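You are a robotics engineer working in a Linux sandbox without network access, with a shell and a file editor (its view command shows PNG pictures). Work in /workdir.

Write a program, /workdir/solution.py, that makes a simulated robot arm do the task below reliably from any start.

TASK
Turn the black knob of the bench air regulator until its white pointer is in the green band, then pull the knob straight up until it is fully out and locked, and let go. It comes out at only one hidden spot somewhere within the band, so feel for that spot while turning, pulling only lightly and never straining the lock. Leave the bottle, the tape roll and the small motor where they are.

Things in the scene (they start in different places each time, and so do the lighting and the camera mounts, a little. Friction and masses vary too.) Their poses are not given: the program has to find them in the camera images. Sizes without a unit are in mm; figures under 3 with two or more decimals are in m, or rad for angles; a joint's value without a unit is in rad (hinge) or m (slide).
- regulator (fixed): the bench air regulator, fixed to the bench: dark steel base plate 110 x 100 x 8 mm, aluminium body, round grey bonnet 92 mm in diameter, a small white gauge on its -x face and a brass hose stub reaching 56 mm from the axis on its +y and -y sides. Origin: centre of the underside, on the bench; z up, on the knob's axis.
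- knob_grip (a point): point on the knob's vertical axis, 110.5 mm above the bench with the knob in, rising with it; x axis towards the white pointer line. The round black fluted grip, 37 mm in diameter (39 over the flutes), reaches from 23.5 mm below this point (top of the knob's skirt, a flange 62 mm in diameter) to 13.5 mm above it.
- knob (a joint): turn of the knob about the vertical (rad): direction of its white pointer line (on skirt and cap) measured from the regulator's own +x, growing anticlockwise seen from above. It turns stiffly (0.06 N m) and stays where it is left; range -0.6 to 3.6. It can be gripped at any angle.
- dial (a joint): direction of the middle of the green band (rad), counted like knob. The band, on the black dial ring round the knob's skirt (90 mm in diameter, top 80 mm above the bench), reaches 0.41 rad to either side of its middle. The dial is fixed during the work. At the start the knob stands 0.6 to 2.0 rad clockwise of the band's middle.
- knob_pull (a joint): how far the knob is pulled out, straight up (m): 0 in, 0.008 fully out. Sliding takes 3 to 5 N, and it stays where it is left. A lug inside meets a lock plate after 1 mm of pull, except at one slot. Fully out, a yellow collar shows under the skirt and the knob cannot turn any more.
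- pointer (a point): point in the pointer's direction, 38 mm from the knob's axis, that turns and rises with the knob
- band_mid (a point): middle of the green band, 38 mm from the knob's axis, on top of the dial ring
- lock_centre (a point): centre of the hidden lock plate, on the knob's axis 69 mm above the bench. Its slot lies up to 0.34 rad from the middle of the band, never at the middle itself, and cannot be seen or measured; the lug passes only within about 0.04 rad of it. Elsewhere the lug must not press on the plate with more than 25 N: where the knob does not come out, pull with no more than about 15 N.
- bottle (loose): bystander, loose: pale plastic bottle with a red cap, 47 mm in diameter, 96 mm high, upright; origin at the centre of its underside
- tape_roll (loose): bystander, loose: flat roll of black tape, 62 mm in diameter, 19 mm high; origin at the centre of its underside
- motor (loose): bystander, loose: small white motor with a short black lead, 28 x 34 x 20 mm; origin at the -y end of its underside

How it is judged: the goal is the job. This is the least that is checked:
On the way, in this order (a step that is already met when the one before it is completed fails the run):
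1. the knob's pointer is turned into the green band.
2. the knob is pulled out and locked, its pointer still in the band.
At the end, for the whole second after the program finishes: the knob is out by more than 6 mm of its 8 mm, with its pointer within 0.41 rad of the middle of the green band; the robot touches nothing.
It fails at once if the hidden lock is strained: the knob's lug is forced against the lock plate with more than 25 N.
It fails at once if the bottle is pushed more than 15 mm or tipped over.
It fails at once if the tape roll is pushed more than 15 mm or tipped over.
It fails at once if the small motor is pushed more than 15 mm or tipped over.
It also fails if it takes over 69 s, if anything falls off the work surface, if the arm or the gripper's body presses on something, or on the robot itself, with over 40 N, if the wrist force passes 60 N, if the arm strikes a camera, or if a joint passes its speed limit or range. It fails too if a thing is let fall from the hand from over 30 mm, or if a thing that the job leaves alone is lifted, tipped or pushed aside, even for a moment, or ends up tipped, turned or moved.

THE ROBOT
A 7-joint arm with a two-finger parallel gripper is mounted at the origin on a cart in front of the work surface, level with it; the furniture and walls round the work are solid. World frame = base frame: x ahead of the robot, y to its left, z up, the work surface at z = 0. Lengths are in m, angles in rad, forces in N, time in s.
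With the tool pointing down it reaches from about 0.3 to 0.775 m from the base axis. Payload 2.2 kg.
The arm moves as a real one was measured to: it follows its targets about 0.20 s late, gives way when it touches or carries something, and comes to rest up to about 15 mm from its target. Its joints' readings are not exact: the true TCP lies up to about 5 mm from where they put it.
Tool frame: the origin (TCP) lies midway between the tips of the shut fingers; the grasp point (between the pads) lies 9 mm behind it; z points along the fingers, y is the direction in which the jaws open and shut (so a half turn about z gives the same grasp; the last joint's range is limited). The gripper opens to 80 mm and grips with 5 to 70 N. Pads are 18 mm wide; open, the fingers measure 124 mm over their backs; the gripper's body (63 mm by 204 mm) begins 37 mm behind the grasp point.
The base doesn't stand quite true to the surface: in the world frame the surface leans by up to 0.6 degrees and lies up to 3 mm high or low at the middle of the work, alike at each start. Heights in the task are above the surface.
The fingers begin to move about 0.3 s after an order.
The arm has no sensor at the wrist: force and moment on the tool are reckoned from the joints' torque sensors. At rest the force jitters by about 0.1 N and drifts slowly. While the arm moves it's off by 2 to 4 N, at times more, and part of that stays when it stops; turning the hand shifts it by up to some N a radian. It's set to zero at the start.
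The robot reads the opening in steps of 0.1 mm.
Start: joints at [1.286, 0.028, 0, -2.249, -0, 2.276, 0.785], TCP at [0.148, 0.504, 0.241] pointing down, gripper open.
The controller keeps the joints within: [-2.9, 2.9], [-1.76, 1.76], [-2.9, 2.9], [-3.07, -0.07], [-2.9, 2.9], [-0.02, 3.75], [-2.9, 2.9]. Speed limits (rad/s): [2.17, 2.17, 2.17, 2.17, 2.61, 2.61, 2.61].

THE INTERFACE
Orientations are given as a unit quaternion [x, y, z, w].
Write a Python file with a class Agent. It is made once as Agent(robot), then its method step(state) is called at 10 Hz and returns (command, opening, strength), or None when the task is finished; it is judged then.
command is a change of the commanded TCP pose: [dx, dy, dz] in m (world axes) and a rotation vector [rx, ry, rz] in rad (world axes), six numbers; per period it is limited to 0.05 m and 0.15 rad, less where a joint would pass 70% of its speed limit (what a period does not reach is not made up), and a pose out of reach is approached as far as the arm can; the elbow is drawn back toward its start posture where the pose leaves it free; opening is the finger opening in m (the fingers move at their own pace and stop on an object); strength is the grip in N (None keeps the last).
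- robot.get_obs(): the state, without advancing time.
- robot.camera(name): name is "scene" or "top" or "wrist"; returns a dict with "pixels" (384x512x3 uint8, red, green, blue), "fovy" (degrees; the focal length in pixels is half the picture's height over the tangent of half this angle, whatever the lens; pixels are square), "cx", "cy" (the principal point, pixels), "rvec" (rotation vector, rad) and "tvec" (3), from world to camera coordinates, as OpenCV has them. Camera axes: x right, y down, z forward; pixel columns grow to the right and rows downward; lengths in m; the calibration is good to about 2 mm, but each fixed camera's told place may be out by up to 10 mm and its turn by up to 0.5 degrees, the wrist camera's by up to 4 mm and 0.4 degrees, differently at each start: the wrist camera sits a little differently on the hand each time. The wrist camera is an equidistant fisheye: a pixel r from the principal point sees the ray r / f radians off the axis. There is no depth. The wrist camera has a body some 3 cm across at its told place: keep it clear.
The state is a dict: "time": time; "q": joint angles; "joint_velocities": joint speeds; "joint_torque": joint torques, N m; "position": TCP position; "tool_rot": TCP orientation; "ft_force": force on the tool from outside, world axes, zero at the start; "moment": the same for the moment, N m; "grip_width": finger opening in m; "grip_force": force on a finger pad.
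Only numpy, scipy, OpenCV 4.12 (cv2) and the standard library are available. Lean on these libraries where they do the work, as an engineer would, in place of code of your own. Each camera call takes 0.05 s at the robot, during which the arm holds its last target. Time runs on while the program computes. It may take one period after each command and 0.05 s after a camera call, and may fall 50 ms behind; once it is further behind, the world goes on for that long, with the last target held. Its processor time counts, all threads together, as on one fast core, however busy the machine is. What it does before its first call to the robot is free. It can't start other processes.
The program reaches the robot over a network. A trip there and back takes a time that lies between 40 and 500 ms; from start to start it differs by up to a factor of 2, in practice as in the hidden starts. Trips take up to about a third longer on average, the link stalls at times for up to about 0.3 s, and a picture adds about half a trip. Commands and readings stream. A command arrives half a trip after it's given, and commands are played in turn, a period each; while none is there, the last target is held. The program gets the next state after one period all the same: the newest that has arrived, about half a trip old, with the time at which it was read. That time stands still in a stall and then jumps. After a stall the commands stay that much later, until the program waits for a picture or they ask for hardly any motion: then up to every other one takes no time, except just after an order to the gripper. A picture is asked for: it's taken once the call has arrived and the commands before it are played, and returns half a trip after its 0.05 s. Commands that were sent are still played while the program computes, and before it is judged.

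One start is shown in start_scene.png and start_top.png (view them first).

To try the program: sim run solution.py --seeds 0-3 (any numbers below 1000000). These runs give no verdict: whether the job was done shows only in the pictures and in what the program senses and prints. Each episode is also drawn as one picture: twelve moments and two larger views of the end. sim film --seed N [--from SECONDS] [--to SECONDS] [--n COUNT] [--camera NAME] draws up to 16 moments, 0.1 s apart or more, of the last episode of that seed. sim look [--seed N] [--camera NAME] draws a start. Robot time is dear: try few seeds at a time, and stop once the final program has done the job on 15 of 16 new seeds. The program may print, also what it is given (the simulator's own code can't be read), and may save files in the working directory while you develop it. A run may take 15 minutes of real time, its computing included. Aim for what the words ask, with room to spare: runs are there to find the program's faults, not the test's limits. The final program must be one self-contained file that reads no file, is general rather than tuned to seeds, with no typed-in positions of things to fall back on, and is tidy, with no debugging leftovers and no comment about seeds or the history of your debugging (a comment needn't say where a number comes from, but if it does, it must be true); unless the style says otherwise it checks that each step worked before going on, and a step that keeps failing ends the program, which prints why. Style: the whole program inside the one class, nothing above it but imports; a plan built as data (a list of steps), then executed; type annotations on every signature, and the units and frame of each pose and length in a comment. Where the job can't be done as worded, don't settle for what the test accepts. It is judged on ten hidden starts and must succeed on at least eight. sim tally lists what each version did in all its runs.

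View /workdir/start_scene.png

View /workdir/start_top.png

```bash
cd /workdir; ls -la; sim --help; sim run --help; sim look --help; sim film --help; nproc; python3 -V
```

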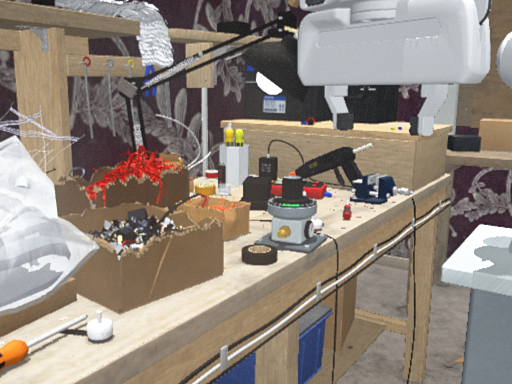

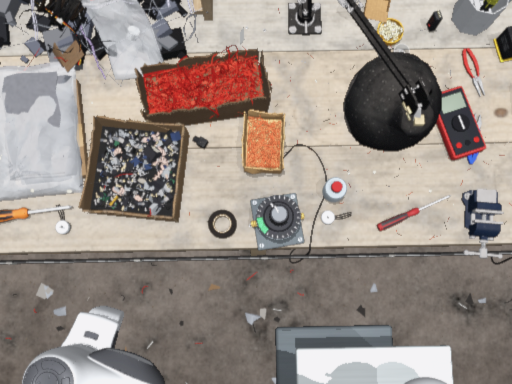

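```text
total 640
drwxr-xr-x  3 agent agent   4096 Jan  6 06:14 .
drwxr-xr-x 23 root  root    4096 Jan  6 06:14 ..
drwxr-xr-x  2 agent agent   4096 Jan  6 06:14 pics
-rw-r--r--  1 agent agent 355517 Jan  1  1970 start_scene.png
-rw-r--r--  1 agent agent 283780 Jan  1  1970 start_top.png
usage: sim [-h] {run,look,film,tally} ...

positional arguments:
  {run,look,film,tally}

options:
  -h, --help            show this help message and exit
usage: sim run [-h] [--seeds SEEDS] [--film] program

positional arguments:
  program

options:
  -h, --help     show this help message and exit
  --seeds SEEDS
  --film
usage: sim look [-h] [--seed SEED] [--camera CAMERA]

options:
  -h, --help       show this help message and exit
  --seed SEED
  --camera CAMERA
usage: sim film [-h] [--seed SEED] [--from START] [--to STOP] [--n N]
                [--camera CAMERA]

options:
  -h, --help       show this help message and exit
  --seed SEED
  --from START
  --to STOP
  --n N
  --camera CAMERA
4
Python 3.13.15
```

```bash
cd /workdir; for s in 0 1 2 3; do for c in top scene wrist; do sim look --seed $s --camera $c; done; done; ls -la pics; sim tally; python3 -c "import matplotlib" 
```

```text
picture: /workdir/pics/look_1.png
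picture: /workdir/pics/look_2.png
picture: /workdir/pics/look_3.png
picture: /workdir/pics/look_4.png
picture: /workdir/pics/look_5.png
picture: /workdir/pics/look_6.png
picture: /workdir/pics/look_7.png
picture: /workdir/pics/look_8.png
picture: /workdir/pics/look_9.png
picture: /workdir/pics/look_10.png
picture: /workdir/pics/look_11.png
picture: /workdir/pics/look_12.png
total 3720
drwxr-xr-x 2 agent agent   4096 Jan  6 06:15 .
drwxr-xr-x 3 agent agent   4096 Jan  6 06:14 ..
-rw-r--r-- 1 agent agent 280984 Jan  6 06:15 look_1.png
-rw-r--r-- 1 agent agent 280763 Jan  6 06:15 look_10.png
-rw-r--r-- 1 agent agent 358058 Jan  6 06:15 look_11.png
-rw-r--r-- 1 agent agent 309348 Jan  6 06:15 look_12.png
-rw-r--r-- 1 agent agent 349843 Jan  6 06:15 look_2.png
-rw-r--r-- 1 agent agent 305907 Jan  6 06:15 look_3.png
-rw-r--r-- 1 agent agent 276231 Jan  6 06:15 look_4.png
-rw-r--r-- 1 agent agent 356186 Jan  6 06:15 look_5.png
-rw-r--r-- 1 agent agent 306193 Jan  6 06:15 look_6.png
-rw-r--r-- 1 agent agent 284748 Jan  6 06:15 look_7.png
-rw-r--r-- 1 agent agent 361341 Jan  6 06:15 look_8.png
-rw-r--r-- 1 agent agent 310328 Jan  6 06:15 look_9.png
no runs yet
Traceback (most recent call last):
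  File "<string>", line 1, in <module>
    import matplotlib
ModuleNotFoundError: No module named 'matplotlib'
```

```bash
cd /workdir; python3 -c "
import cv2,numpy as np
im=[cv2.imread(f'pics/look_{i}.png') for i in range(1,13)]
cv2.imwrite('m.png',np.vstack([np.hstack(im[3*k:3*k+3]) for k in range(4)]))"
```

View /workdir/m.png

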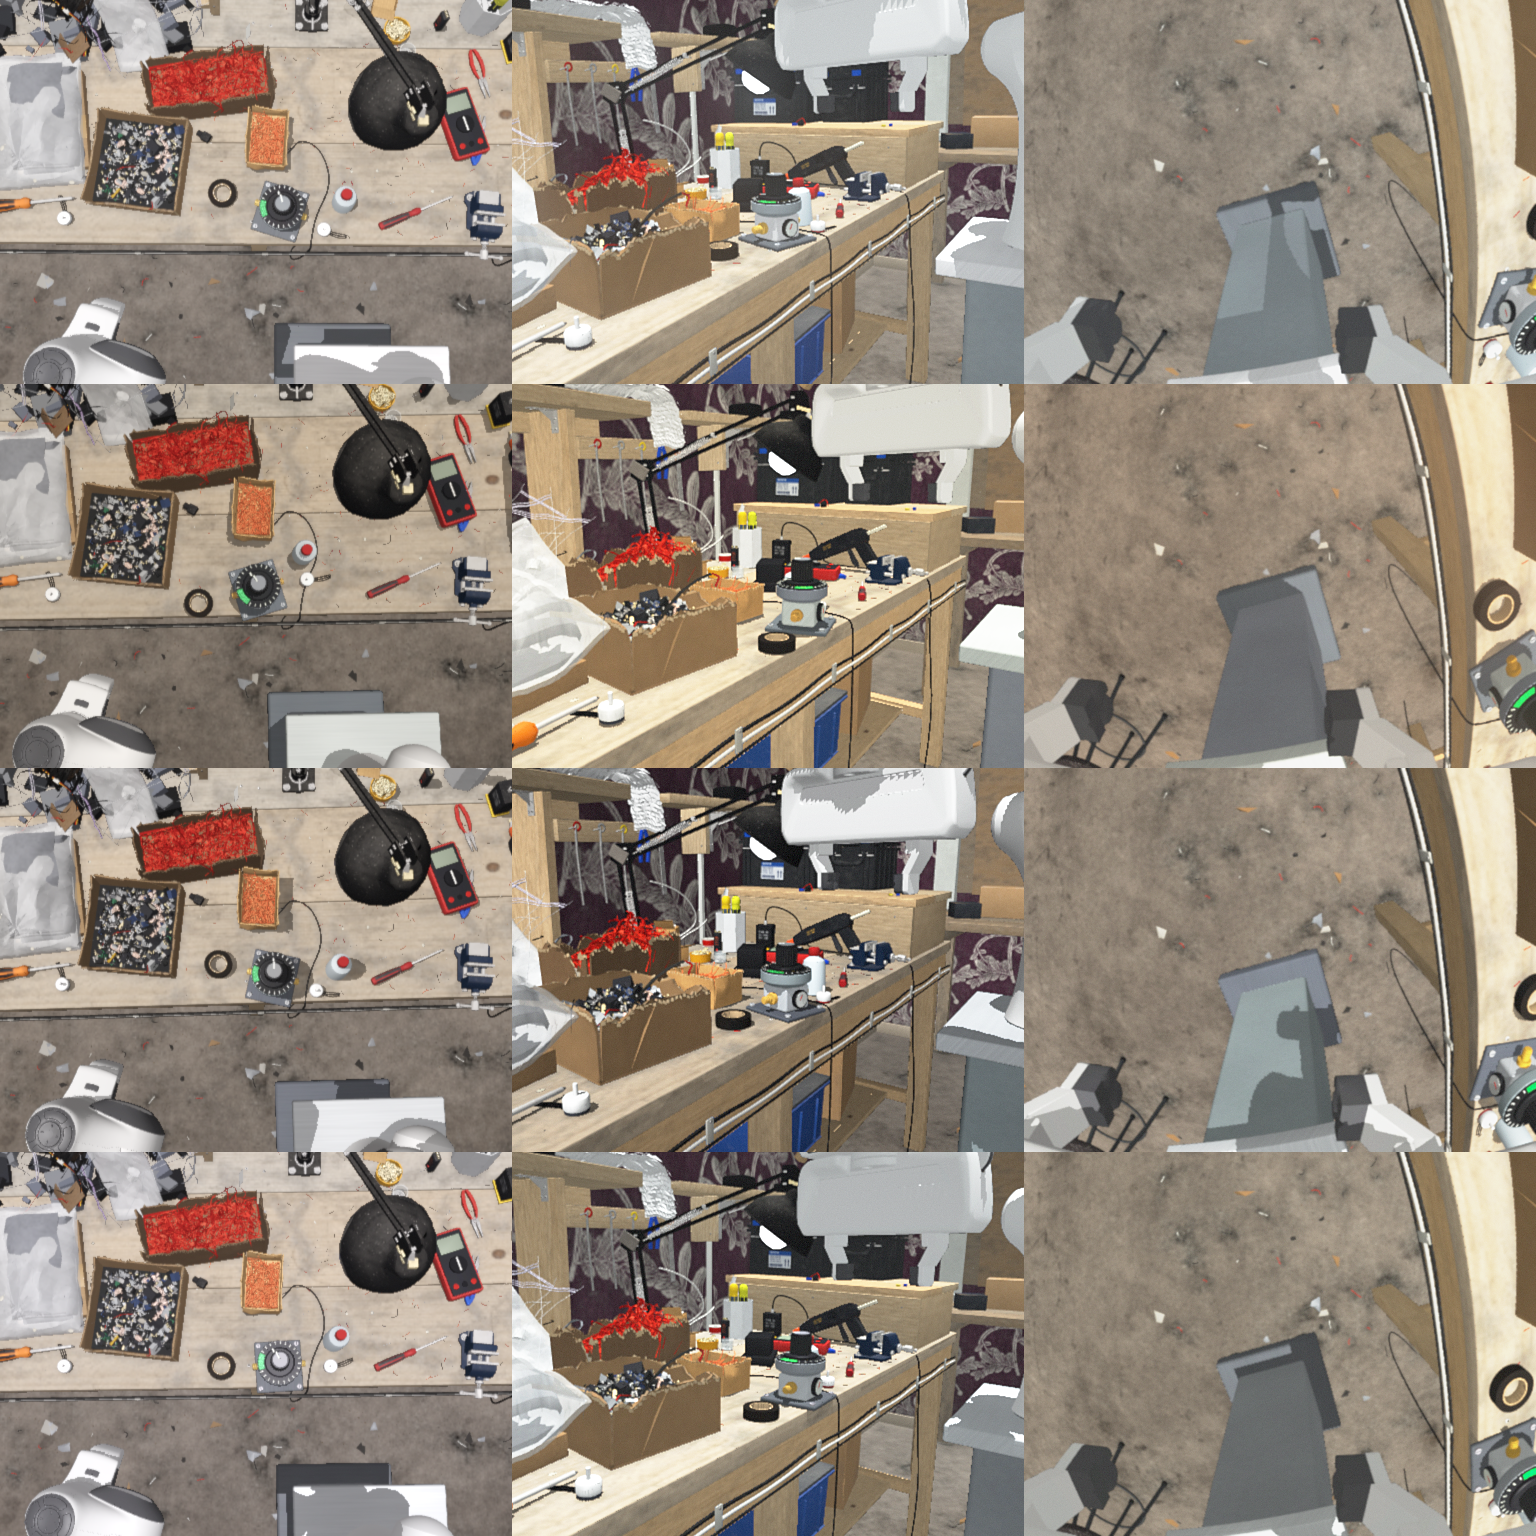

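```bash
cd /workdir; mkdir -p dev; cat > dev/p0.py <<'E'
import numpy as np, pickle, cv2, time
class Agent:
    def __init__(s, robot): s.r=robot
    def step(s, st):
        print(st)
        d={}
        for n in ('top','scene','wrist'):
            c=s.r.camera(n); d[n]=c
            R=cv2.Rodrigues(np.array(c['rvec'],float))[0]
            print(n,{k:v for k,v in c.items() if k!='pixels'}, -R.T@c['tvec'], R, s.r.get_obs()['time'])
        d['st']=st
        pickle.dump(d,open('/workdir/dev/p0_%d.pkl'%(time.time()*10%1e6),'wb'))
        return None
E
sim run dev/p0.py --seeds 0-0; ls dev pics
```

```text
seed 0: ran (1.9 s)
  peaks (forces smoothed over 0.04 s; joint_speed as a share of its limit): {'wrist_N': 0.05, 'joint_speed': 0.0}
  printed:
    {'time': 0.0, 'q': array([ 1.28589078e+00,  2.83100128e-02,  9.83035848e-05, -2.24832099e+00,
           -1.31366639e-07,  2.27629613e+00,  7.85416960e-01]), 'joint_velocities': array([-0.00105478, -0.00026109, -0.00114518, -0.00112299, -0.00017146,
            0.00154811,  0.00018715]), 'joint_torque': array([ 7.19853963e-02, -2.90887319e+01,  1.01738954e-01,  2.09555828e+01,
            4.78362041e-01,  2.28258387e+00, -2.90483698e-02]), 'position': array([0.14753971, 0.50395121, 0.24100795]), 'tool_rot': array([ 8.00309793e-01,  5.99586697e-01, -1.34803660e-04,  9.93221754e-05]), 'ft_force': array([0., 0., 0.]), 'moment': array([-0.00200866, -0.00129928, -0.00302135]), 'grip_force': 0.0, 'grip_width': 0.080504}
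    top {'fovy': 32.64498989296427, 'cx': 254.50973191752584, 'cy': 190.2811346355943, 'rvec': array([ 2.14116576, -2.1404691 ,  0.17989333]), 'tvec': array([0.24339882, 0.47256612, 1.33123827])} [0.25346563 0.25299424 1.38798636] [[-2.34504595e-04 -9.99975810e-01  6.95161005e-03]
     [-9.87108769e-01 -8.81134107e-04 -1.60048439e-01]
     [ 1.60050692e-01 -6.89952733e-03 -9.87084683e-01]] 0.15
    scene {'fovy': 41.10716608385768, 'cx': 253.25306363972575, 'cy': 195.15558751864776, 'rvec': array([ 0.5726652 , -2.10242345,  1.7195754 ]), 'tvec': array([0.47610885, 0.08009103, 0.88083456])} [-0.04445785  0.96955366  0.25875263] [[-0.85153207 -0.52376366 -0.0237646 ]
     [-0.08059554  0.17554999 -0.98116592]
     [ 0.51807093 -0.83357893 -0.19169946]] 0.3583
    wrist {'fovy': 57.56991049313851, 'cx': 256.96638653554675, 'cy': 194.02713221803617, 'rvec': array([-2.73131024,  0.39215731,  0.07626967]), 'tvec': array([-0.02251727,  0.43818192,  0.53674136])} [0.19253786 0.57686903 0.33279576] [[ 9.59610915e-01 -2.81330538e-01  1.40376203e-04]
     [-2.60770755e-01 -8.89294580e-01  3.75704357e-01]
     [-1.05572273e-01 -3.60566608e-01 -9.26739563e-01]] 0.55
1 run
dev:
p0.py
p0_161759.pkl

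pics:
look_1.png
look_10.png
look_11.png
look_12.png
look_2.png
look_3.png
look_4.png
look_5.png
look_6.png
look_7.png
look_8.png
look_9.png
```

```bash
cd /workdir; python3 -c "
import cv2,numpy as np
im=[cv2.resize(cv2.imread(f'pics/look_{i}.png')[165:255,225:315],None,fx=4,fy=4,interpolation=cv2.INTER_CUBIC) for i in (1,4,7,10)]
cv2.imwrite('m.png',np.hstack(im))
for i in (1,4,7,10):
  h=cv2.cvtColor(cv2.imread(f'pics/look_{i}.png'),cv2.COLOR_BGR2HSV)
  m=cv2.inRange(h,(50,110,70),(85,255,255))
  n,l,s,c=cv2.connectedComponentsWithStats(m)
  print([(s[k,4],c[k].round(),np.median(h[l==k],0)) for k in range(1,n)])
"
```

View /workdir/m.png

```text
[(np.int32(86), array([263., 208.]), array([ 69., 119., 218.]))]
[(np.int32(108), array([243., 212.]), array([ 68., 131., 199.]))]
[(np.int32(78), array([255., 205.]), array([ 69., 120., 213.]))]
[]
```

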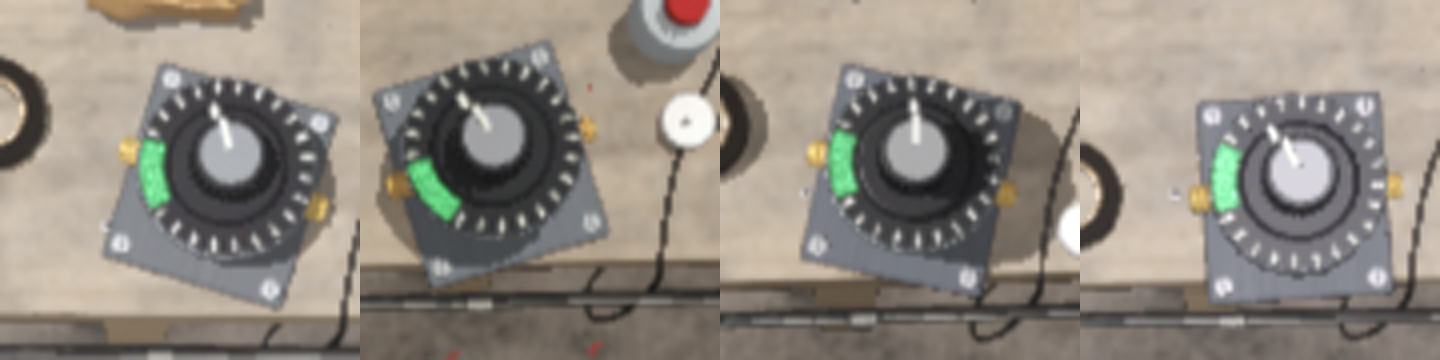

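```bash
cd /workdir; cat > dev/p1.py <<'E'
import numpy as np, pickle, cv2, time
from scipy.spatial.transform import Rotation as Ro
class Agent:
    def __init__(s, robot): s.r=robot; s.g=None; s.log=[]; s.pics=[]; s.open=.08; s.F=20
    def step(s, st):
        s.st=st
        if s.g is None:
            s.p=np.array(st['position']); s.R=Ro.from_quat(st['tool_rot']); s.g=s.main()
        try: c=next(s.g)
        except StopIteration:
            pickle.dump((s.log,s.pics),open('/workdir/dev/p1_%d.pkl'%(time.time()*10%1e6),'wb')); return None
        s.log.append((st,s.p.copy(),s.R.as_quat()))
        return c,s.open,s.F
    def go(s,p,yaw,T):
        R=Ro.from_euler('z',yaw)*Ro.from_euler('x',np.pi)
        dp=np.array(p)-s.p; dr=(R*s.R.inv()).as_rotvec(); n=int(T*10)
        u=(1-np.cos(np.linspace(0,np.pi,n+1)))/2
        for d in np.diff(u):
            s.p=s.p+dp*d; s.R=Ro.from_rotvec(dr*d)*s.R
            yield np.r_[dp*d,dr*d]
    def wait(s,T):
        for i in range(int(T*10)): yield np.zeros(6)
    def snap(s,n):
        c=s.r.camera(n); s.pics.append((n,c,s.r.get_obs()))
        st=s.r.get_obs()
        print(n,round(st['time'],2),(st['position']-s.p).round(4),(Ro.from_quat(st['tool_rot'])*s.R.inv()).as_rotvec().round(4),st['ft_force'].round(2))
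        return c
    def main(s):
        c=s.snap('top')
        m=cv2.inRange(cv2.cvtColor(c['pixels'],cv2.COLOR_RGB2HSV),(55,70,70),(85,255,255))
        n,l,a,ce=cv2.connectedComponentsWithStats(m); u=ce[1+np.argmax(a[1:,4])]
        R=cv2.Rodrigues(c['rvec'])[0]; o=-R.T@c['tvec']; f=192/np.tan(np.radians(c['fovy'])/2)
        d=R.T@[(u[0]-c['cx'])/f,(u[1]-c['cy'])/f,1]; b=o+d*(.08-o[2])/d[2]
        k=b[:2]+[.008,-.036]; print(k)
        yield from s.go([*k,.20],1.9,3); yield from s.wait(1); s.snap('wrist')
        yield from s.go([*k,.15],1.9,1); yield from s.wait(1); s.snap('wrist')
        yield from s.go([*k,.15],1.0,1.2); yield from s.wait(1); s.snap('wrist')
        yield from s.go([*k,.15],0.2,1.2); yield from s.wait(1); s.snap('wrist'); s.snap('scene')
E
sim run dev/p1.py --seeds 3-3; sim run dev/p1.py --seeds 1-1; ls dev; python3 -c "
import cv2,numpy as np,pickle,glob
rows=[]
for f in sorted(glob.glob('dev/p1_*')):
  l,p=pickle.load(open(f,'rb')); im=[x[1]['pixels'][...,::-1] for x in p]
  rows+=[np.hstack(im[:3]),np.hstack(im[3:])]
cv2.imwrite('m.png',np.vstack(rows))"
```

View /workdir/m.png

```text
seed 3: ran (12.88 s)
  peaks (forces smoothed over 0.04 s; joint_speed as a share of its limit): {'wrist_N': 0.44, 'joint_speed': 0.43}
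  printed:
    top 0.14 [ 0. -0.  0.] [ 0. -0.  0.] [-0.13 -0.12 -0.03]
    [0.41388585 0.17939765]
    wrist 4.33 [-0.0054 -0.0025 -0.0002] [-0.0117  0.0044 -0.0074] [-2.61  0.16 -1.47]
    wrist 6.53 [ 0.0002 -0.0013  0.0006] [-0.0209  0.0043 -0.0035] [-0.37  0.19  0.19]
    wrist 8.96 [ 0.0007 -0.0024  0.0005] [-0.0161  0.0066  0.0238] [ 0.19 -0.84 -1.03]
    wrist 11.35 [ 0.0007 -0.0023  0.0005] [-0.0158  0.0067  0.0234] [-0.41 -2.1  -1.11]
    scene 11.54 [ 0.0007 -0.0023  0.0005] [-0.0158  0.0067  0.0233] [-0.43 -2.25 -1.07]
seed 3 drawn, picture: /workdir/pics/film_2_3.png
1 run
seed 1: ran (12.95 s)
  peaks (forces smoothed over 0.04 s; joint_speed as a share of its limit): {'wrist_N': 0.4, 'joint_speed': 0.43}
  printed:
    top 0.16 [ 0. -0.  0.] [-0. -0. -0.] [ 0.    0.09 -0.02]
    [0.39207963 0.21978274]
    wrist 4.37 [-0.0023 -0.0006  0.0011] [-0.0074  0.0081 -0.0114] [ 1.23  5.42 -0.24]
    wrist 6.58 [ 0.0003 -0.0014  0.0006] [-0.0213  0.002  -0.0036] [1.42 3.86 2.64]
    wrist 8.98 [ 0.001  -0.0025  0.0006] [-0.0169  0.0047  0.0238] [-0.65 -0.15  1.78]
    wrist 11.39 [ 0.001  -0.0025  0.0006] [-0.0167  0.0048  0.0235] [-4.77  0.06  0.8 ]
    scene 11.6 [ 0.001  -0.0025  0.0006] [-0.0167  0.0048  0.0235] [-4.86  0.1   0.88]
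seed 1 drawn, picture: /workdir/pics/film_3_1.png
1 run
p0.py
p0_161759.pkl
p1.py
p1_162694.pkl
p1_163107.pkl
```

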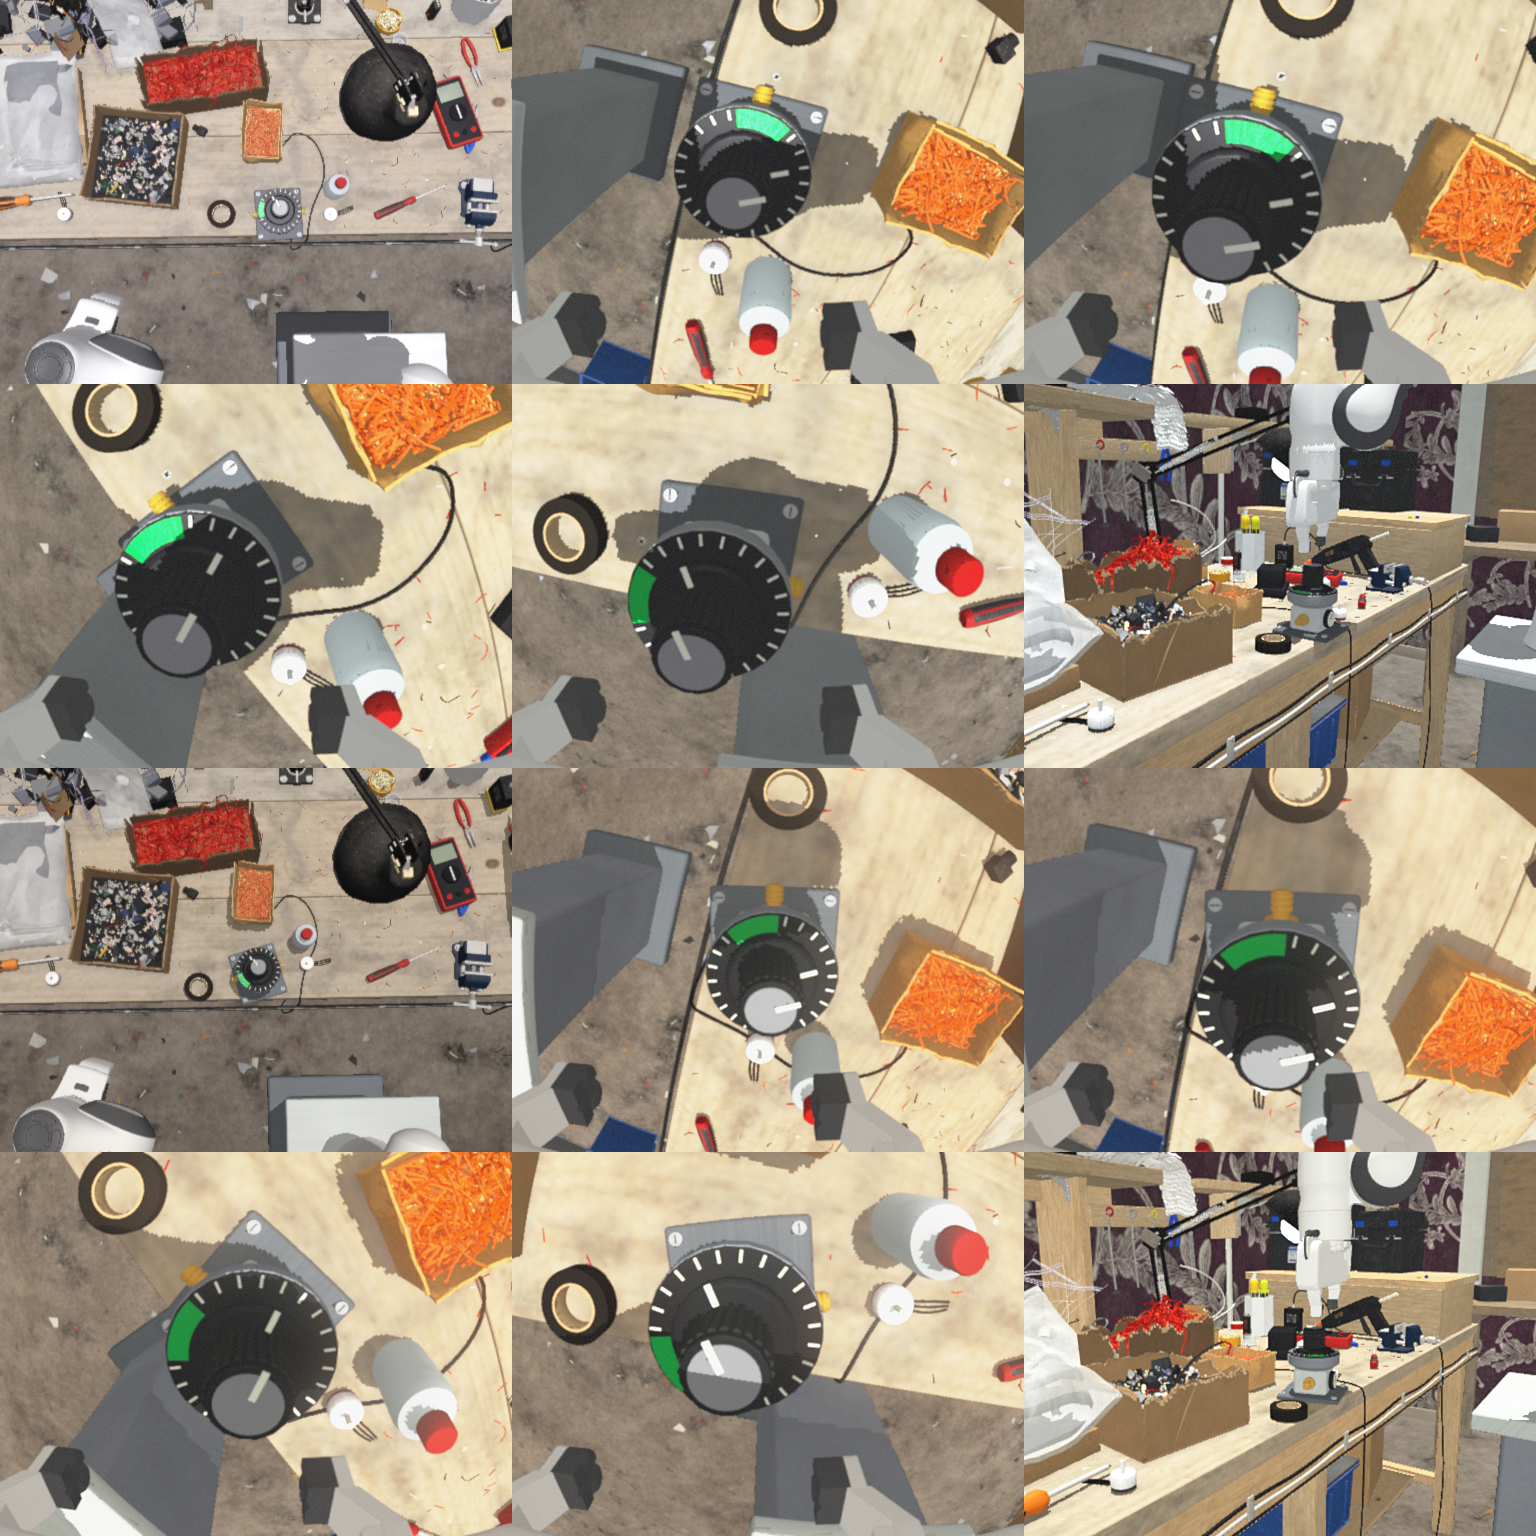

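```bash
cd /workdir; cat > dev/v.py <<'E'
import cv2,numpy as np,pickle,glob
from scipy.spatial.transform import Rotation as Ro
np.set_printoptions(precision=4,suppress=True,linewidth=180)
def proj(c,P,fish):
    X=P@cv2.Rodrigues(c['rvec'])[0].T+c['tvec']; f=192/np.tan(np.radians(c['fovy'])/2)
    r=np.hypot(X[...,0],X[...,1]); k=np.arctan2(r,X[...,2])/r if fish else 1/X[...,2]
    return np.stack([c['cx']+f*k*X[...,0],c['cy']+f*k*X[...,1]],-1)
def rect(c,xy,z,fish,h=.06,s=.0004):
    g=np.arange(-h,h,s); X,Y=np.meshgrid(xy[0]+g,xy[1]+g)
    u=proj(c,np.stack([X,Y,X*0+z],-1),fish).astype('f4')
    return cv2.remap(c['pixels'],u,None,cv2.INTER_LINEAR)
if __name__=='__main__':
  rows=[]
  for f in sorted(glob.glob('dev/p1_*')):
    l,p=pickle.load(open(f,'rb')); k=l[-1][1][:2]
    rows.append(np.hstack([rect(c,k,.08,n=='wrist') for n,c,st in p[:5]]))
    for n,c,st in p[1:5]:
        R=cv2.Rodrigues(c['rvec'])[0]; T=Ro.from_quat(st['tool_rot'])
        print(T.inv().apply(-R.T@c['tvec']-st['position']),(T.inv()*Ro.from_matrix(R.T)).as_rotvec())
  cv2.imwrite('m.png',np.vstack(rows)[...,::-1])
  for st,pp,q in l[::2]: print(round(st['time'],2),pp,st['position']-pp,(Ro.from_quat(st['tool_rot'])*Ro.from_quat(q).inv()).as_rotvec(),st['ft_force'].round(1),st['moment'].round(2))
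E
python3 dev/v.py
```

View /workdir/m.png

```text
[ 0.0826  0.0227 -0.0919] [-0.301  -0.3012  1.5505]
[ 0.0826  0.0227 -0.0918] [-0.302  -0.3019  1.55  ]
[ 0.0826  0.0227 -0.0918] [-0.302  -0.3018  1.55  ]
[ 0.0826  0.0227 -0.0918] [-0.302  -0.3018  1.55  ]
[ 0.0826  0.0227 -0.0919] [-0.3011 -0.3014  1.5505]
[ 0.0826  0.0227 -0.0918] [-0.302  -0.3019  1.55  ]
[ 0.0826  0.0227 -0.0918] [-0.302  -0.3018  1.55  ]
[ 0.0826  0.0227 -0.0918] [-0.302  -0.3019  1.55  ]
0.0 [0.1482 0.5032 0.2409] [-0.0007  0.0008  0.0001] [-0.     -0.     -0.0017] [0. 0. 0.] [ 0.   -0.01  0.  ]
0.36 [0.1535 0.497  0.24  ] [-0.006  0.007  0.001] [-0.     -0.     -0.0151] [0.2 0.  0. ] [-0. -0.  0.]
0.56 [0.1639 0.4849 0.2383] [-0.016   0.0189  0.0027] [-0.0002  0.     -0.0419] [-0.4  0.2  0.3] [0.02 0.02 0.03]
0.76 [0.1789 0.4675 0.2357] [-0.0265  0.0326  0.0028] [-0.0056  0.0012 -0.0733] [-1.9  1.3 -0.1] [0.04 0.07 0.15]
0.96 [0.1979 0.4454 0.2326] [-0.0335  0.0445  0.0009] [-0.0177  0.0044 -0.0976] [-1.7  3.1  0.1] [0.15 0.04 0.24]
1.16 [0.2201 0.4197 0.2288] [-0.0387  0.0538  0.0012] [-0.0228  0.0069 -0.1178] [-0.7  2.3  0.3] [ 0.15 -0.01  0.11]
1.36 [0.2444 0.3914 0.2248] [-0.043   0.0603  0.0024] [-0.0226  0.01   -0.1336] [-0.6  2.5  1.4] [ 0.21 -0.04  0.14]
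1.56 [0.2698 0.3619 0.2205] [-0.0458  0.0639  0.0032] [-0.0205  0.0148 -0.1451] [0.4 3.1 1. ] [ 0.18 -0.07  0.05]
1.76 [0.2952 0.3323 0.2162] [-0.0465  0.0647  0.0036] [-0.0183  0.0181 -0.1504] [-0.2  2.5  0.2] [ 0.11 -0.03  0.07]
1.96 [0.3195 0.3041 0.2122] [-0.045   0.0626  0.0037] [-0.0166  0.0188 -0.1489] [0.5 3.2 0.7] [ 0.15 -0.07  0.03]
2.16 [0.3417 0.2784 0.2085] [-0.0418  0.0579  0.0035] [-0.0143  0.0192 -0.1414] [ 0.2  3.4 -1. ] [ 0.02 -0.02  0.07]
2.36 [0.3607 0.2563 0.2053] [-0.037   0.0511  0.003 ] [-0.0117  0.0195 -0.1285] [ 1.   4.1 -0.5] [ 0.04 -0.06 -0.02]
2.56 [0.3757 0.2388 0.2027] [-0.0308  0.0424  0.0027] [-0.0082  0.0197 -0.1107] [ 0.9  4.9 -0.7] [ 0.05 -0.06 -0.02]
2.76 [0.3861 0.2267 0.201 ] [-0.024   0.032   0.0034] [-0.0028  0.019  -0.0887] [ 1.   4.6 -0.8] [-0.   -0.08 -0.05]
2.96 [0.3914 0.2206 0.2001] [-0.0162  0.0203  0.0043] [ 0.0016  0.0168 -0.0629] [ 0.3  4.6 -0.2] [ 0.03 -0.06 -0.02]
3.16 [0.3921 0.2198 0.2   ] [-0.0082  0.0084  0.0032] [ 0.0027  0.0145 -0.0364] [ 1.5  5.  -0. ] [ 0.06 -0.08 -0.11]
3.36 [0.3921 0.2198 0.2   ] [-0.0034  0.001   0.0015] [ 0.0017  0.0138 -0.0219] [1.  5.1 0.2] [ 0.09 -0.08 -0.09]
3.56 [0.3921 0.2198 0.2   ] [-0.0025 -0.0003  0.001 ] [-0.0003  0.0127 -0.0166] [1.4 5.3 0.3] [ 0.13 -0.07 -0.12]
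3.76 [0.3921 0.2198 0.2   ] [-0.0028  0.0003  0.0011] [-0.0023  0.0113 -0.0141] [ 1.6  5.  -0.2] [ 0.08 -0.07 -0.15]
3.96 [0.3921 0.2198 0.2   ] [-0.0027  0.      0.0011] [-0.0041  0.0101 -0.013 ] [1.5 5.2 0.1] [ 0.1  -0.07 -0.14]
4.16 [0.3921 0.2198 0.1988] [-0.0024 -0.0003  0.0024] [-0.0058  0.0091 -0.0123] [ 1.4  5.3 -0.2] [ 0.08 -0.05 -0.12]
4.57 [0.3921 0.2198 0.1897] [-0.0022 -0.0007  0.0114] [-0.0081  0.0078 -0.0112] [ 1.2  5.4 -0.4] [ 0.07 -0.05 -0.1 ]
4.77 [0.3921 0.2198 0.175 ] [-0.0017 -0.0005  0.025 ] [-0.0088  0.0059 -0.0103] [1.  5.3 0.4] [ 0.13 -0.04 -0.09]
4.97 [0.3921 0.2198 0.1603] [-0.0003 -0.0005  0.0328] [-0.0112  0.0021 -0.0083] [1.9 3.6 1.7] [ 0.19 -0.07 -0.16]
5.17 [0.3921 0.2198 0.1512] [-0.     -0.0011  0.0275] [-0.016  -0.0007 -0.0053] [2.4 4.5 2.8] [ 0.34 -0.08 -0.2 ]
5.37 [0.3921 0.2198 0.15  ] [-0.0001 -0.0014  0.0134] [-0.019  -0.0004 -0.0038] [2.4 4.5 2.6] [ 0.33 -0.07 -0.2 ]
5.57 [0.3921 0.2198 0.15  ] [ 0.0002 -0.0014  0.0033] [-0.021   0.0014 -0.0033] [2.6 4.  2.5] [ 0.32 -0.08 -0.21]
5.77 [0.3921 0.2198 0.15  ] [ 0.0002 -0.0015  0.0006] [-0.0219  0.0022 -0.0034] [1.6 3.9 2.5] [ 0.32 -0.06 -0.15]
5.97 [0.3921 0.2198 0.15  ] [ 0.0003 -0.0015  0.0006] [-0.0216  0.0019 -0.0035] [1.5 3.9 2.6] [ 0.31 -0.06 -0.14]
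6.17 [0.3921 0.2198 0.15  ] [ 0.0004 -0.0014  0.0006] [-0.0215  0.0019 -0.0035] [1.5 3.7 2.5] [ 0.31 -0.05 -0.14]
6.37 [0.3921 0.2198 0.15  ] [ 0.0003 -0.0014  0.0006] [-0.0214  0.0021  0.0118] [1.5 3.7 2.5] [ 0.31 -0.05 -0.13]
6.78 [0.3921 0.2198 0.15  ] [ 0.0004 -0.0015  0.0006] [-0.0211  0.0034  0.1281] [1.6 3.9 2.6] [ 0.31 -0.05 -0.13]
6.97 [0.3921 0.2198 0.15  ] [ 0.0006 -0.0019  0.0006] [-0.0177  0.0066  0.3161] [1.8 4.3 2.5] [ 0.31 -0.06 -0.15]
7.17 [0.3921 0.2198 0.15  ] [ 0.0012 -0.003   0.0006] [-0.0161  0.0081  0.4441] [1.2 3.4 1.3] [ 0.2  -0.06 -0.05]
7.38 [0.3921 0.2198 0.15  ] [ 0.001  -0.0026  0.0006] [-0.016   0.0081  0.4568] [0.8 1.6 1.8] [ 0.19 -0.08 -0.03]
7.58 [0.3921 0.2198 0.15  ] [ 0.0009 -0.0023  0.0006] [-0.0163  0.0073  0.3517] [-0.4  1.1  1.4] [ 0.14 -0.05  0.07]
7.78 [0.3921 0.2198 0.15  ] [ 0.0008 -0.0022  0.0006] [-0.0168  0.0058  0.1737] [0.3 0.4 1.8] [ 0.14 -0.1  -0.  ]
7.97 [0.3921 0.2198 0.15  ] [ 0.0008 -0.0022  0.0006] [-0.017   0.0049  0.0607] [ 0.  -0.6  1.5] [ 0.07 -0.09 -0.05]
8.18 [0.3921 0.2198 0.15  ] [ 0.0009 -0.0024  0.0006] [-0.017   0.0046  0.0301] [-0.3 -0.2  2. ] [ 0.11 -0.12 -0.01]
8.38 [0.3921 0.2198 0.15  ] [ 0.001  -0.0025  0.0006] [-0.017   0.0046  0.0249] [-0.6 -0.3  1.8] [ 0.11 -0.11  0.  ]
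8.57 [0.3921 0.2198 0.15  ] [ 0.001  -0.0025  0.0006] [-0.017   0.0046  0.024 ] [-0.6 -0.3  1.7] [ 0.1  -0.11  0.02]
8.78 [0.3921 0.2198 0.15  ] [ 0.001  -0.0025  0.0006] [-0.0169  0.0048  0.0375] [-0.6 -0.3  1.7] [ 0.12 -0.1   0.02]
9.18 [0.3921 0.2198 0.15  ] [ 0.001  -0.0025  0.0006] [-0.0166  0.0056  0.1407] [-0.5 -0.3  1.8] [ 0.11 -0.1   0.03]
9.38 [0.3921 0.2198 0.15  ] [ 0.001  -0.0026  0.0006] [-0.0162  0.0069  0.2924] [-1.2 -0.   1.7] [ 0.11 -0.08  0.07]
9.58 [0.3921 0.2198 0.15  ] [ 0.001  -0.0026  0.0006] [-0.0158  0.0078  0.3944] [-1.7  0.3  1.8] [ 0.11 -0.08  0.11]
9.78 [0.3921 0.2198 0.15  ] [ 0.0009 -0.0025  0.0006] [-0.0158  0.0078  0.4017] [-3.5 -0.4  1.9] [ 0.07 -0.06  0.1 ]
9.98 [0.3921 0.2198 0.15  ] [ 0.0009 -0.0023  0.0006] [-0.0161  0.0071  0.3137] [-4.9 -0.6  0.2] [0.01 0.1  0.02]
10.18 [0.3921 0.2198 0.15  ] [ 0.0008 -0.0022  0.0006] [-0.0165  0.0058  0.1565] [-4.3 -0.4  1.3] [ 0.02  0.02 -0.04]
10.38 [0.3921 0.2198 0.15  ] [ 0.0008 -0.0022  0.0006] [-0.0167  0.005   0.0562] [-5.1 -0.5  0.9] [ 0.02  0.05 -0.08]
10.58 [0.3921 0.2198 0.15  ] [ 0.0009 -0.0023  0.0006] [-0.0168  0.0048  0.0291] [-5.   0.   0.9] [ 0.03  0.04 -0.04]
10.78 [0.3921 0.2198 0.15  ] [ 0.0009 -0.0025  0.0006] [-0.0168  0.0048  0.0244] [-5.   0.1  0.8] [ 0.03  0.04 -0.04]
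10.98 [0.3921 0.2198 0.15  ] [ 0.001  -0.0025  0.0006] [-0.0167  0.0048  0.0237] [-4.9  0.1  0.8] [ 0.05  0.04 -0.02]
```

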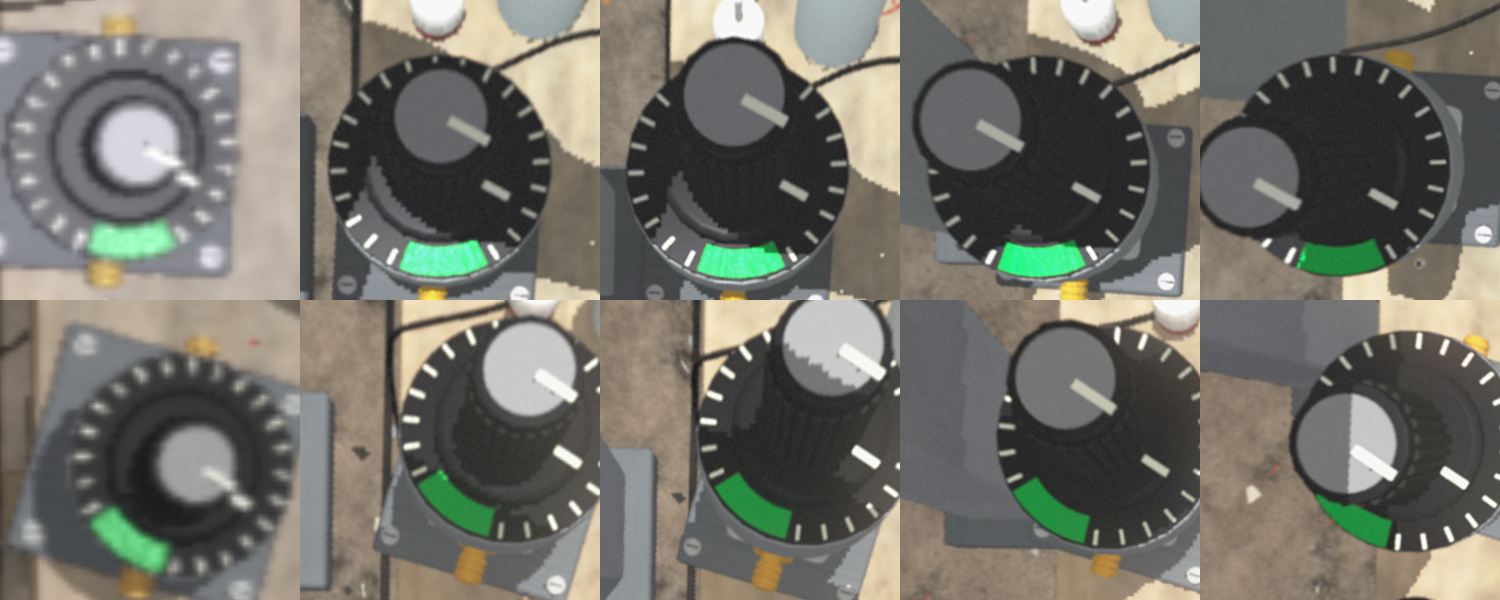

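```bash
cd /workdir; cat > solution.py <<'E'
from collections import deque
from typing import Any, Callable, Generator, NamedTuple, Optional

import cv2
import numpy as np
from scipy.optimize import least_squares
from scipy.spatial.transform import Rotation


class Agent:
    """Turns the regulator's knob into the green band, feels for the slot and pulls the knob out.

    Lengths are in m, angles in rad, forces in N, times in s. Positions are in the world frame
    unless a comment says otherwise. An azimuth is a direction in the world's xy plane,
    anticlockwise from +x; the hand's yaw is the azimuth of the tool's x axis.
    """

    Action = Generator[np.ndarray, None, None]  # yields one pose change (m, rad; world) a period

    class Failed(Exception):
        """A step did not have its effect."""

    class Step(NamedTuple):
        name: str
        action: Callable[[], Any]
        tries: int

    class View(NamedTuple):
        picture: dict
        fisheye: bool
        rotation: np.ndarray  # world to camera
        origin: np.ndarray  # m, world
        focal: float  # pixels

    PERIOD = 0.1  # s

    # The regulator: heights in m above the bench, radii in m from the knob's axis.
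    DIAL_Z = 0.080
    SKIRT_Z = 0.087
    GRIP_Z = 0.1105
    TICK_R = 0.0413
    TICKS = 24
    BAND_R = 0.038
    BAND_HALF = 0.41  # rad

    PIXEL = 0.0005  # m on the plane per pixel of a rectified picture
    PATCH = 0.095  # m, half the side of a rectified picture

    def __init__(self, robot: Any) -> None:
        self.robot = robot

    # ---------------------------------------------------------------- vision

    def _view(self, name: str) -> View:
        picture = self.robot.camera(name)
        rotation = cv2.Rodrigues(np.asarray(picture["rvec"], float))[0]
        focal = picture["pixels"].shape[0] / 2 / np.tan(np.radians(picture["fovy"]) / 2)
        return self.View(picture, name == "wrist", rotation, -rotation.T @ picture["tvec"], focal)

    def _sample(self, view: View, x: np.ndarray, y: np.ndarray, z: float) -> np.ndarray:
        """Colours seen at a grid of points x, y on the level plane z (m, world)."""
        rays = (np.dstack([x, y, np.full_like(x, z)]) - view.origin) @ view.rotation.T
        side = np.maximum(np.hypot(rays[..., 0], rays[..., 1]), 1e-9)
        scale = np.arctan2(side, rays[..., 2]) / side if view.fisheye else 1 / rays[..., 2]
        pixels = view.focal * scale[..., None] * rays[..., :2] + [view.picture["cx"], view.picture["cy"]]
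        return cv2.remap(view.picture["pixels"], pixels.astype(np.float32), None, cv2.INTER_LINEAR)

    def _sample_ring(self, view: View, centre: np.ndarray, radii: np.ndarray, azimuths: np.ndarray) -> np.ndarray:
        """Colours round centre (m, world), a row per radius (m) and a column per azimuth (rad)."""
        return self._sample(view, centre[0] + np.outer(radii, np.cos(azimuths)),
                            centre[1] + np.outer(radii, np.sin(azimuths)), centre[2])

    @staticmethod
    def _green(image: np.ndarray) -> np.ndarray:
        return cv2.inRange(cv2.cvtColor(image, cv2.COLOR_RGB2HSV), (55, 65, 45), (85, 255, 255))

    @staticmethod
    def _white_lines(image: np.ndarray, width: int) -> np.ndarray:
        """Log contrast of pale marks narrower than width (pixels), alike in light and shade."""
        pale = np.log(image.min(axis=2).astype(np.float32) + 20)
        return cv2.morphologyEx(pale, cv2.MORPH_TOPHAT, np.ones((width, width), np.uint8))

    def _band_candidates(self, view: View) -> list[np.ndarray]:
        """Centroids (m, world) at dial height of the largest green patches."""
        _, _, stats, centroids = cv2.connectedComponentsWithStats(self._green(view.picture["pixels"]))
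        points = []
        for label in 1 + np.argsort(-stats[1:, cv2.CC_STAT_AREA])[:3]:
            if stats[label, cv2.CC_STAT_AREA] >= 25:
                offset = (centroids[label] - [view.picture["cx"], view.picture["cy"]]) / view.focal
                ray = view.rotation.T @ np.append(offset, 1.0)
                points.append(view.origin + ray * (self.DIAL_Z - view.origin[2]) / ray[2])
        return points

    def _match_ring(self, view: View, near: np.ndarray, least: float, most: float) -> tuple[float, np.ndarray, np.ndarray]:
        """Finds the ring of ticks whose centre lies least to most (m) from near (m, world).

        Returns its score, its centre xy and the xy of the white marks on it (m, world).
        """
        grid = np.arange(-self.PATCH, self.PATCH, self.PIXEL)
        x, y = np.meshgrid(grid, grid)
        marks = self._white_lines(self._sample(view, near[0] + x, near[1] + y, near[2]), 13)
        span = np.arange(-92, 93) * self.PIXEL
        ring = (np.abs(np.hypot(*np.meshgrid(span, span)) - self.TICK_R) < 0.003).astype(np.float32)
        score = cv2.filter2D(marks, -1, ring / ring.sum(), borderType=cv2.BORDER_CONSTANT)
        distance = np.hypot(x, y)
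        score[(distance < least) | (distance > most)] = 0
        best = np.unravel_index(np.argmax(score), score.shape)
        centre = near[:2] + [x[best], y[best]]
        _, _, stats, centroids = cv2.connectedComponentsWithStats((marks > 0.45).astype(np.uint8))
        points = near[:2] + grid[0] + centroids * self.PIXEL
        area = stats[:, cv2.CC_STAT_AREA] * self.PIXEL ** 2  # m^2
        on_ring = np.abs(np.linalg.norm(points - centre, axis=1) - self.TICK_R) < 0.004
        return float(score[best]), centre, points[on_ring & (area > 5e-6) & (area < 25e-6)]

    def _fit_dial(self, view: View, near: np.ndarray) -> np.ndarray:
        """Centre of the dial's top (m, world) from its ticks, whose spread gives the height."""
        _, centre, ticks = self._match_ring(view, near, 0.0, 0.03)
        if len(ticks) < 7:
            raise self.Failed("the dial's ticks are not in sight")
        pitch = 2 * np.pi / self.TICKS
        azimuths = np.arctan2(*(ticks - centre).T[::-1])
        phase = np.angle(np.exp(1j * self.TICKS * azimuths).sum()) / self.TICKS
        azimuths = pitch * np.round((azimuths - phase) / pitch)

        def misfit(ring: np.ndarray) -> np.ndarray:
            turned = azimuths + ring[3]
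            return (ring[:2] + ring[2] * np.c_[np.cos(turned), np.sin(turned)] - ticks).ravel()

        fit = least_squares(misfit, [*centre, self.TICK_R, phase], loss="cauchy", f_scale=0.0003)
        if np.sum(np.linalg.norm(fit.fun.reshape(-1, 2), axis=1) < 0.001) < 7:
            raise self.Failed("the white marks in sight do not form the dial")
        return view.origin + (np.append(fit.x[:2], near[2]) - view.origin) * self.TICK_R / fit.x[2]

    def _read_band(self, view: View, dial: np.ndarray) -> float:
        """Azimuth (rad) of the middle of the green band round dial (m, world)."""
        azimuths = np.linspace(-np.pi, np.pi, 720, endpoint=False)
        ring = self._sample_ring(view, dial, self.BAND_R + np.linspace(-0.003, 0.003, 7), azimuths)
        green = azimuths[self._green(ring).mean(axis=0) > 127]
        if abs(len(green) * np.pi / 720 - self.BAND_HALF) > 0.08:
            raise self.Failed("the green band is not wholly in sight")
        return float(np.angle(np.exp(1j * green).sum()))

    def _read_pointer(self, view: View, dial: np.ndarray, pull: float = 0.0) -> float:
        """Azimuth (rad) of the pointer on the camera's side of the skirt, the knob out by pull (m)."""
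        facing = np.arctan2(*(view.origin - dial)[1::-1])
        azimuths = facing + np.arange(-1.2, 1.2, 0.005)
        skirt = dial + [0, 0, self.SKIRT_Z - self.DIAL_Z + pull]
        ring = self._sample_ring(view, skirt, np.linspace(0.022, 0.028, 13), azimuths)
        contrast = np.median(self._white_lines(ring, 61), axis=0)
        peak = np.argmax(contrast)
        line = (contrast > contrast[peak] / 2) & (np.abs(azimuths - azimuths[peak]) < 0.2)
        if contrast[peak] < 0.4 or line.sum() < 12:
            raise self.Failed("the pointer is not in sight")
        return float(azimuths[line].mean())
E
cat > dev/t.py <<'E'
import sys,glob,pickle,numpy as np,time; sys.path.insert(0,'.')
from solution import Agent
np.set_printoptions(precision=4,suppress=True,linewidth=180)
class R:
    def camera(s,n): return s.c
r=R(); a=Agent(r)
for f in sorted(glob.glob('dev/p1_*')):
    l,p=pickle.load(open(f,'rb'))
    r.c=p[0][1]; v=a._view('top')
    t=time.time();res=[a._match_ring(v,b,.032,.043) for b in a._band_candidates(v)]
    print([(x[0],x[1],len(x[2])) for x in res],time.time()-t); d=np.r_[res[0][1],.08]; print(a._read_band(v,d))
    for n,c,st in p[1:5]:
        r.c=c; v=a._view(n); t=time.time(); e=a._fit_dial(v,d); o=[e,v.origin[2]-e[2],len(a._match_ring(v,d,0,.03)[2])]
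        for g in (a._read_band,a._read_pointer):
            try:o.append(round(g(v,e),3))
            except Exception as x:o.append(x)
        print(o,time.time()-t)
E
python3 dev/t.py
```

```text
[(0.12056282162666321, array([0.4039, 0.1788]), 0), (0.12685158848762512, array([0.4777, 0.4972]), 6)] 0.1164252758026123
1.514073126105081
[array([0.4095, 0.1839, 0.0749]), np.float64(0.2158376360523689), 23, 1.527, 0.501] 0.12665677070617676
Traceback (most recent call last):
  File "/workdir/dev/t.py", line 13, in <module>
    r.c=c; v=a._view(n); t=time.time(); e=a._fit_dial(v,d); o=[e,v.origin[2]-e[2],len(a._match_ring(v,d,0,.03)[2])]
                                          ~~~~~~~~~~~^^^^^
  File "/workdir/solution.py", line 131, in _fit_dial
    raise self.Failed("the white marks in sight do not form the dial")
solution.Agent.Failed: the white marks in sight do not form the dial
```

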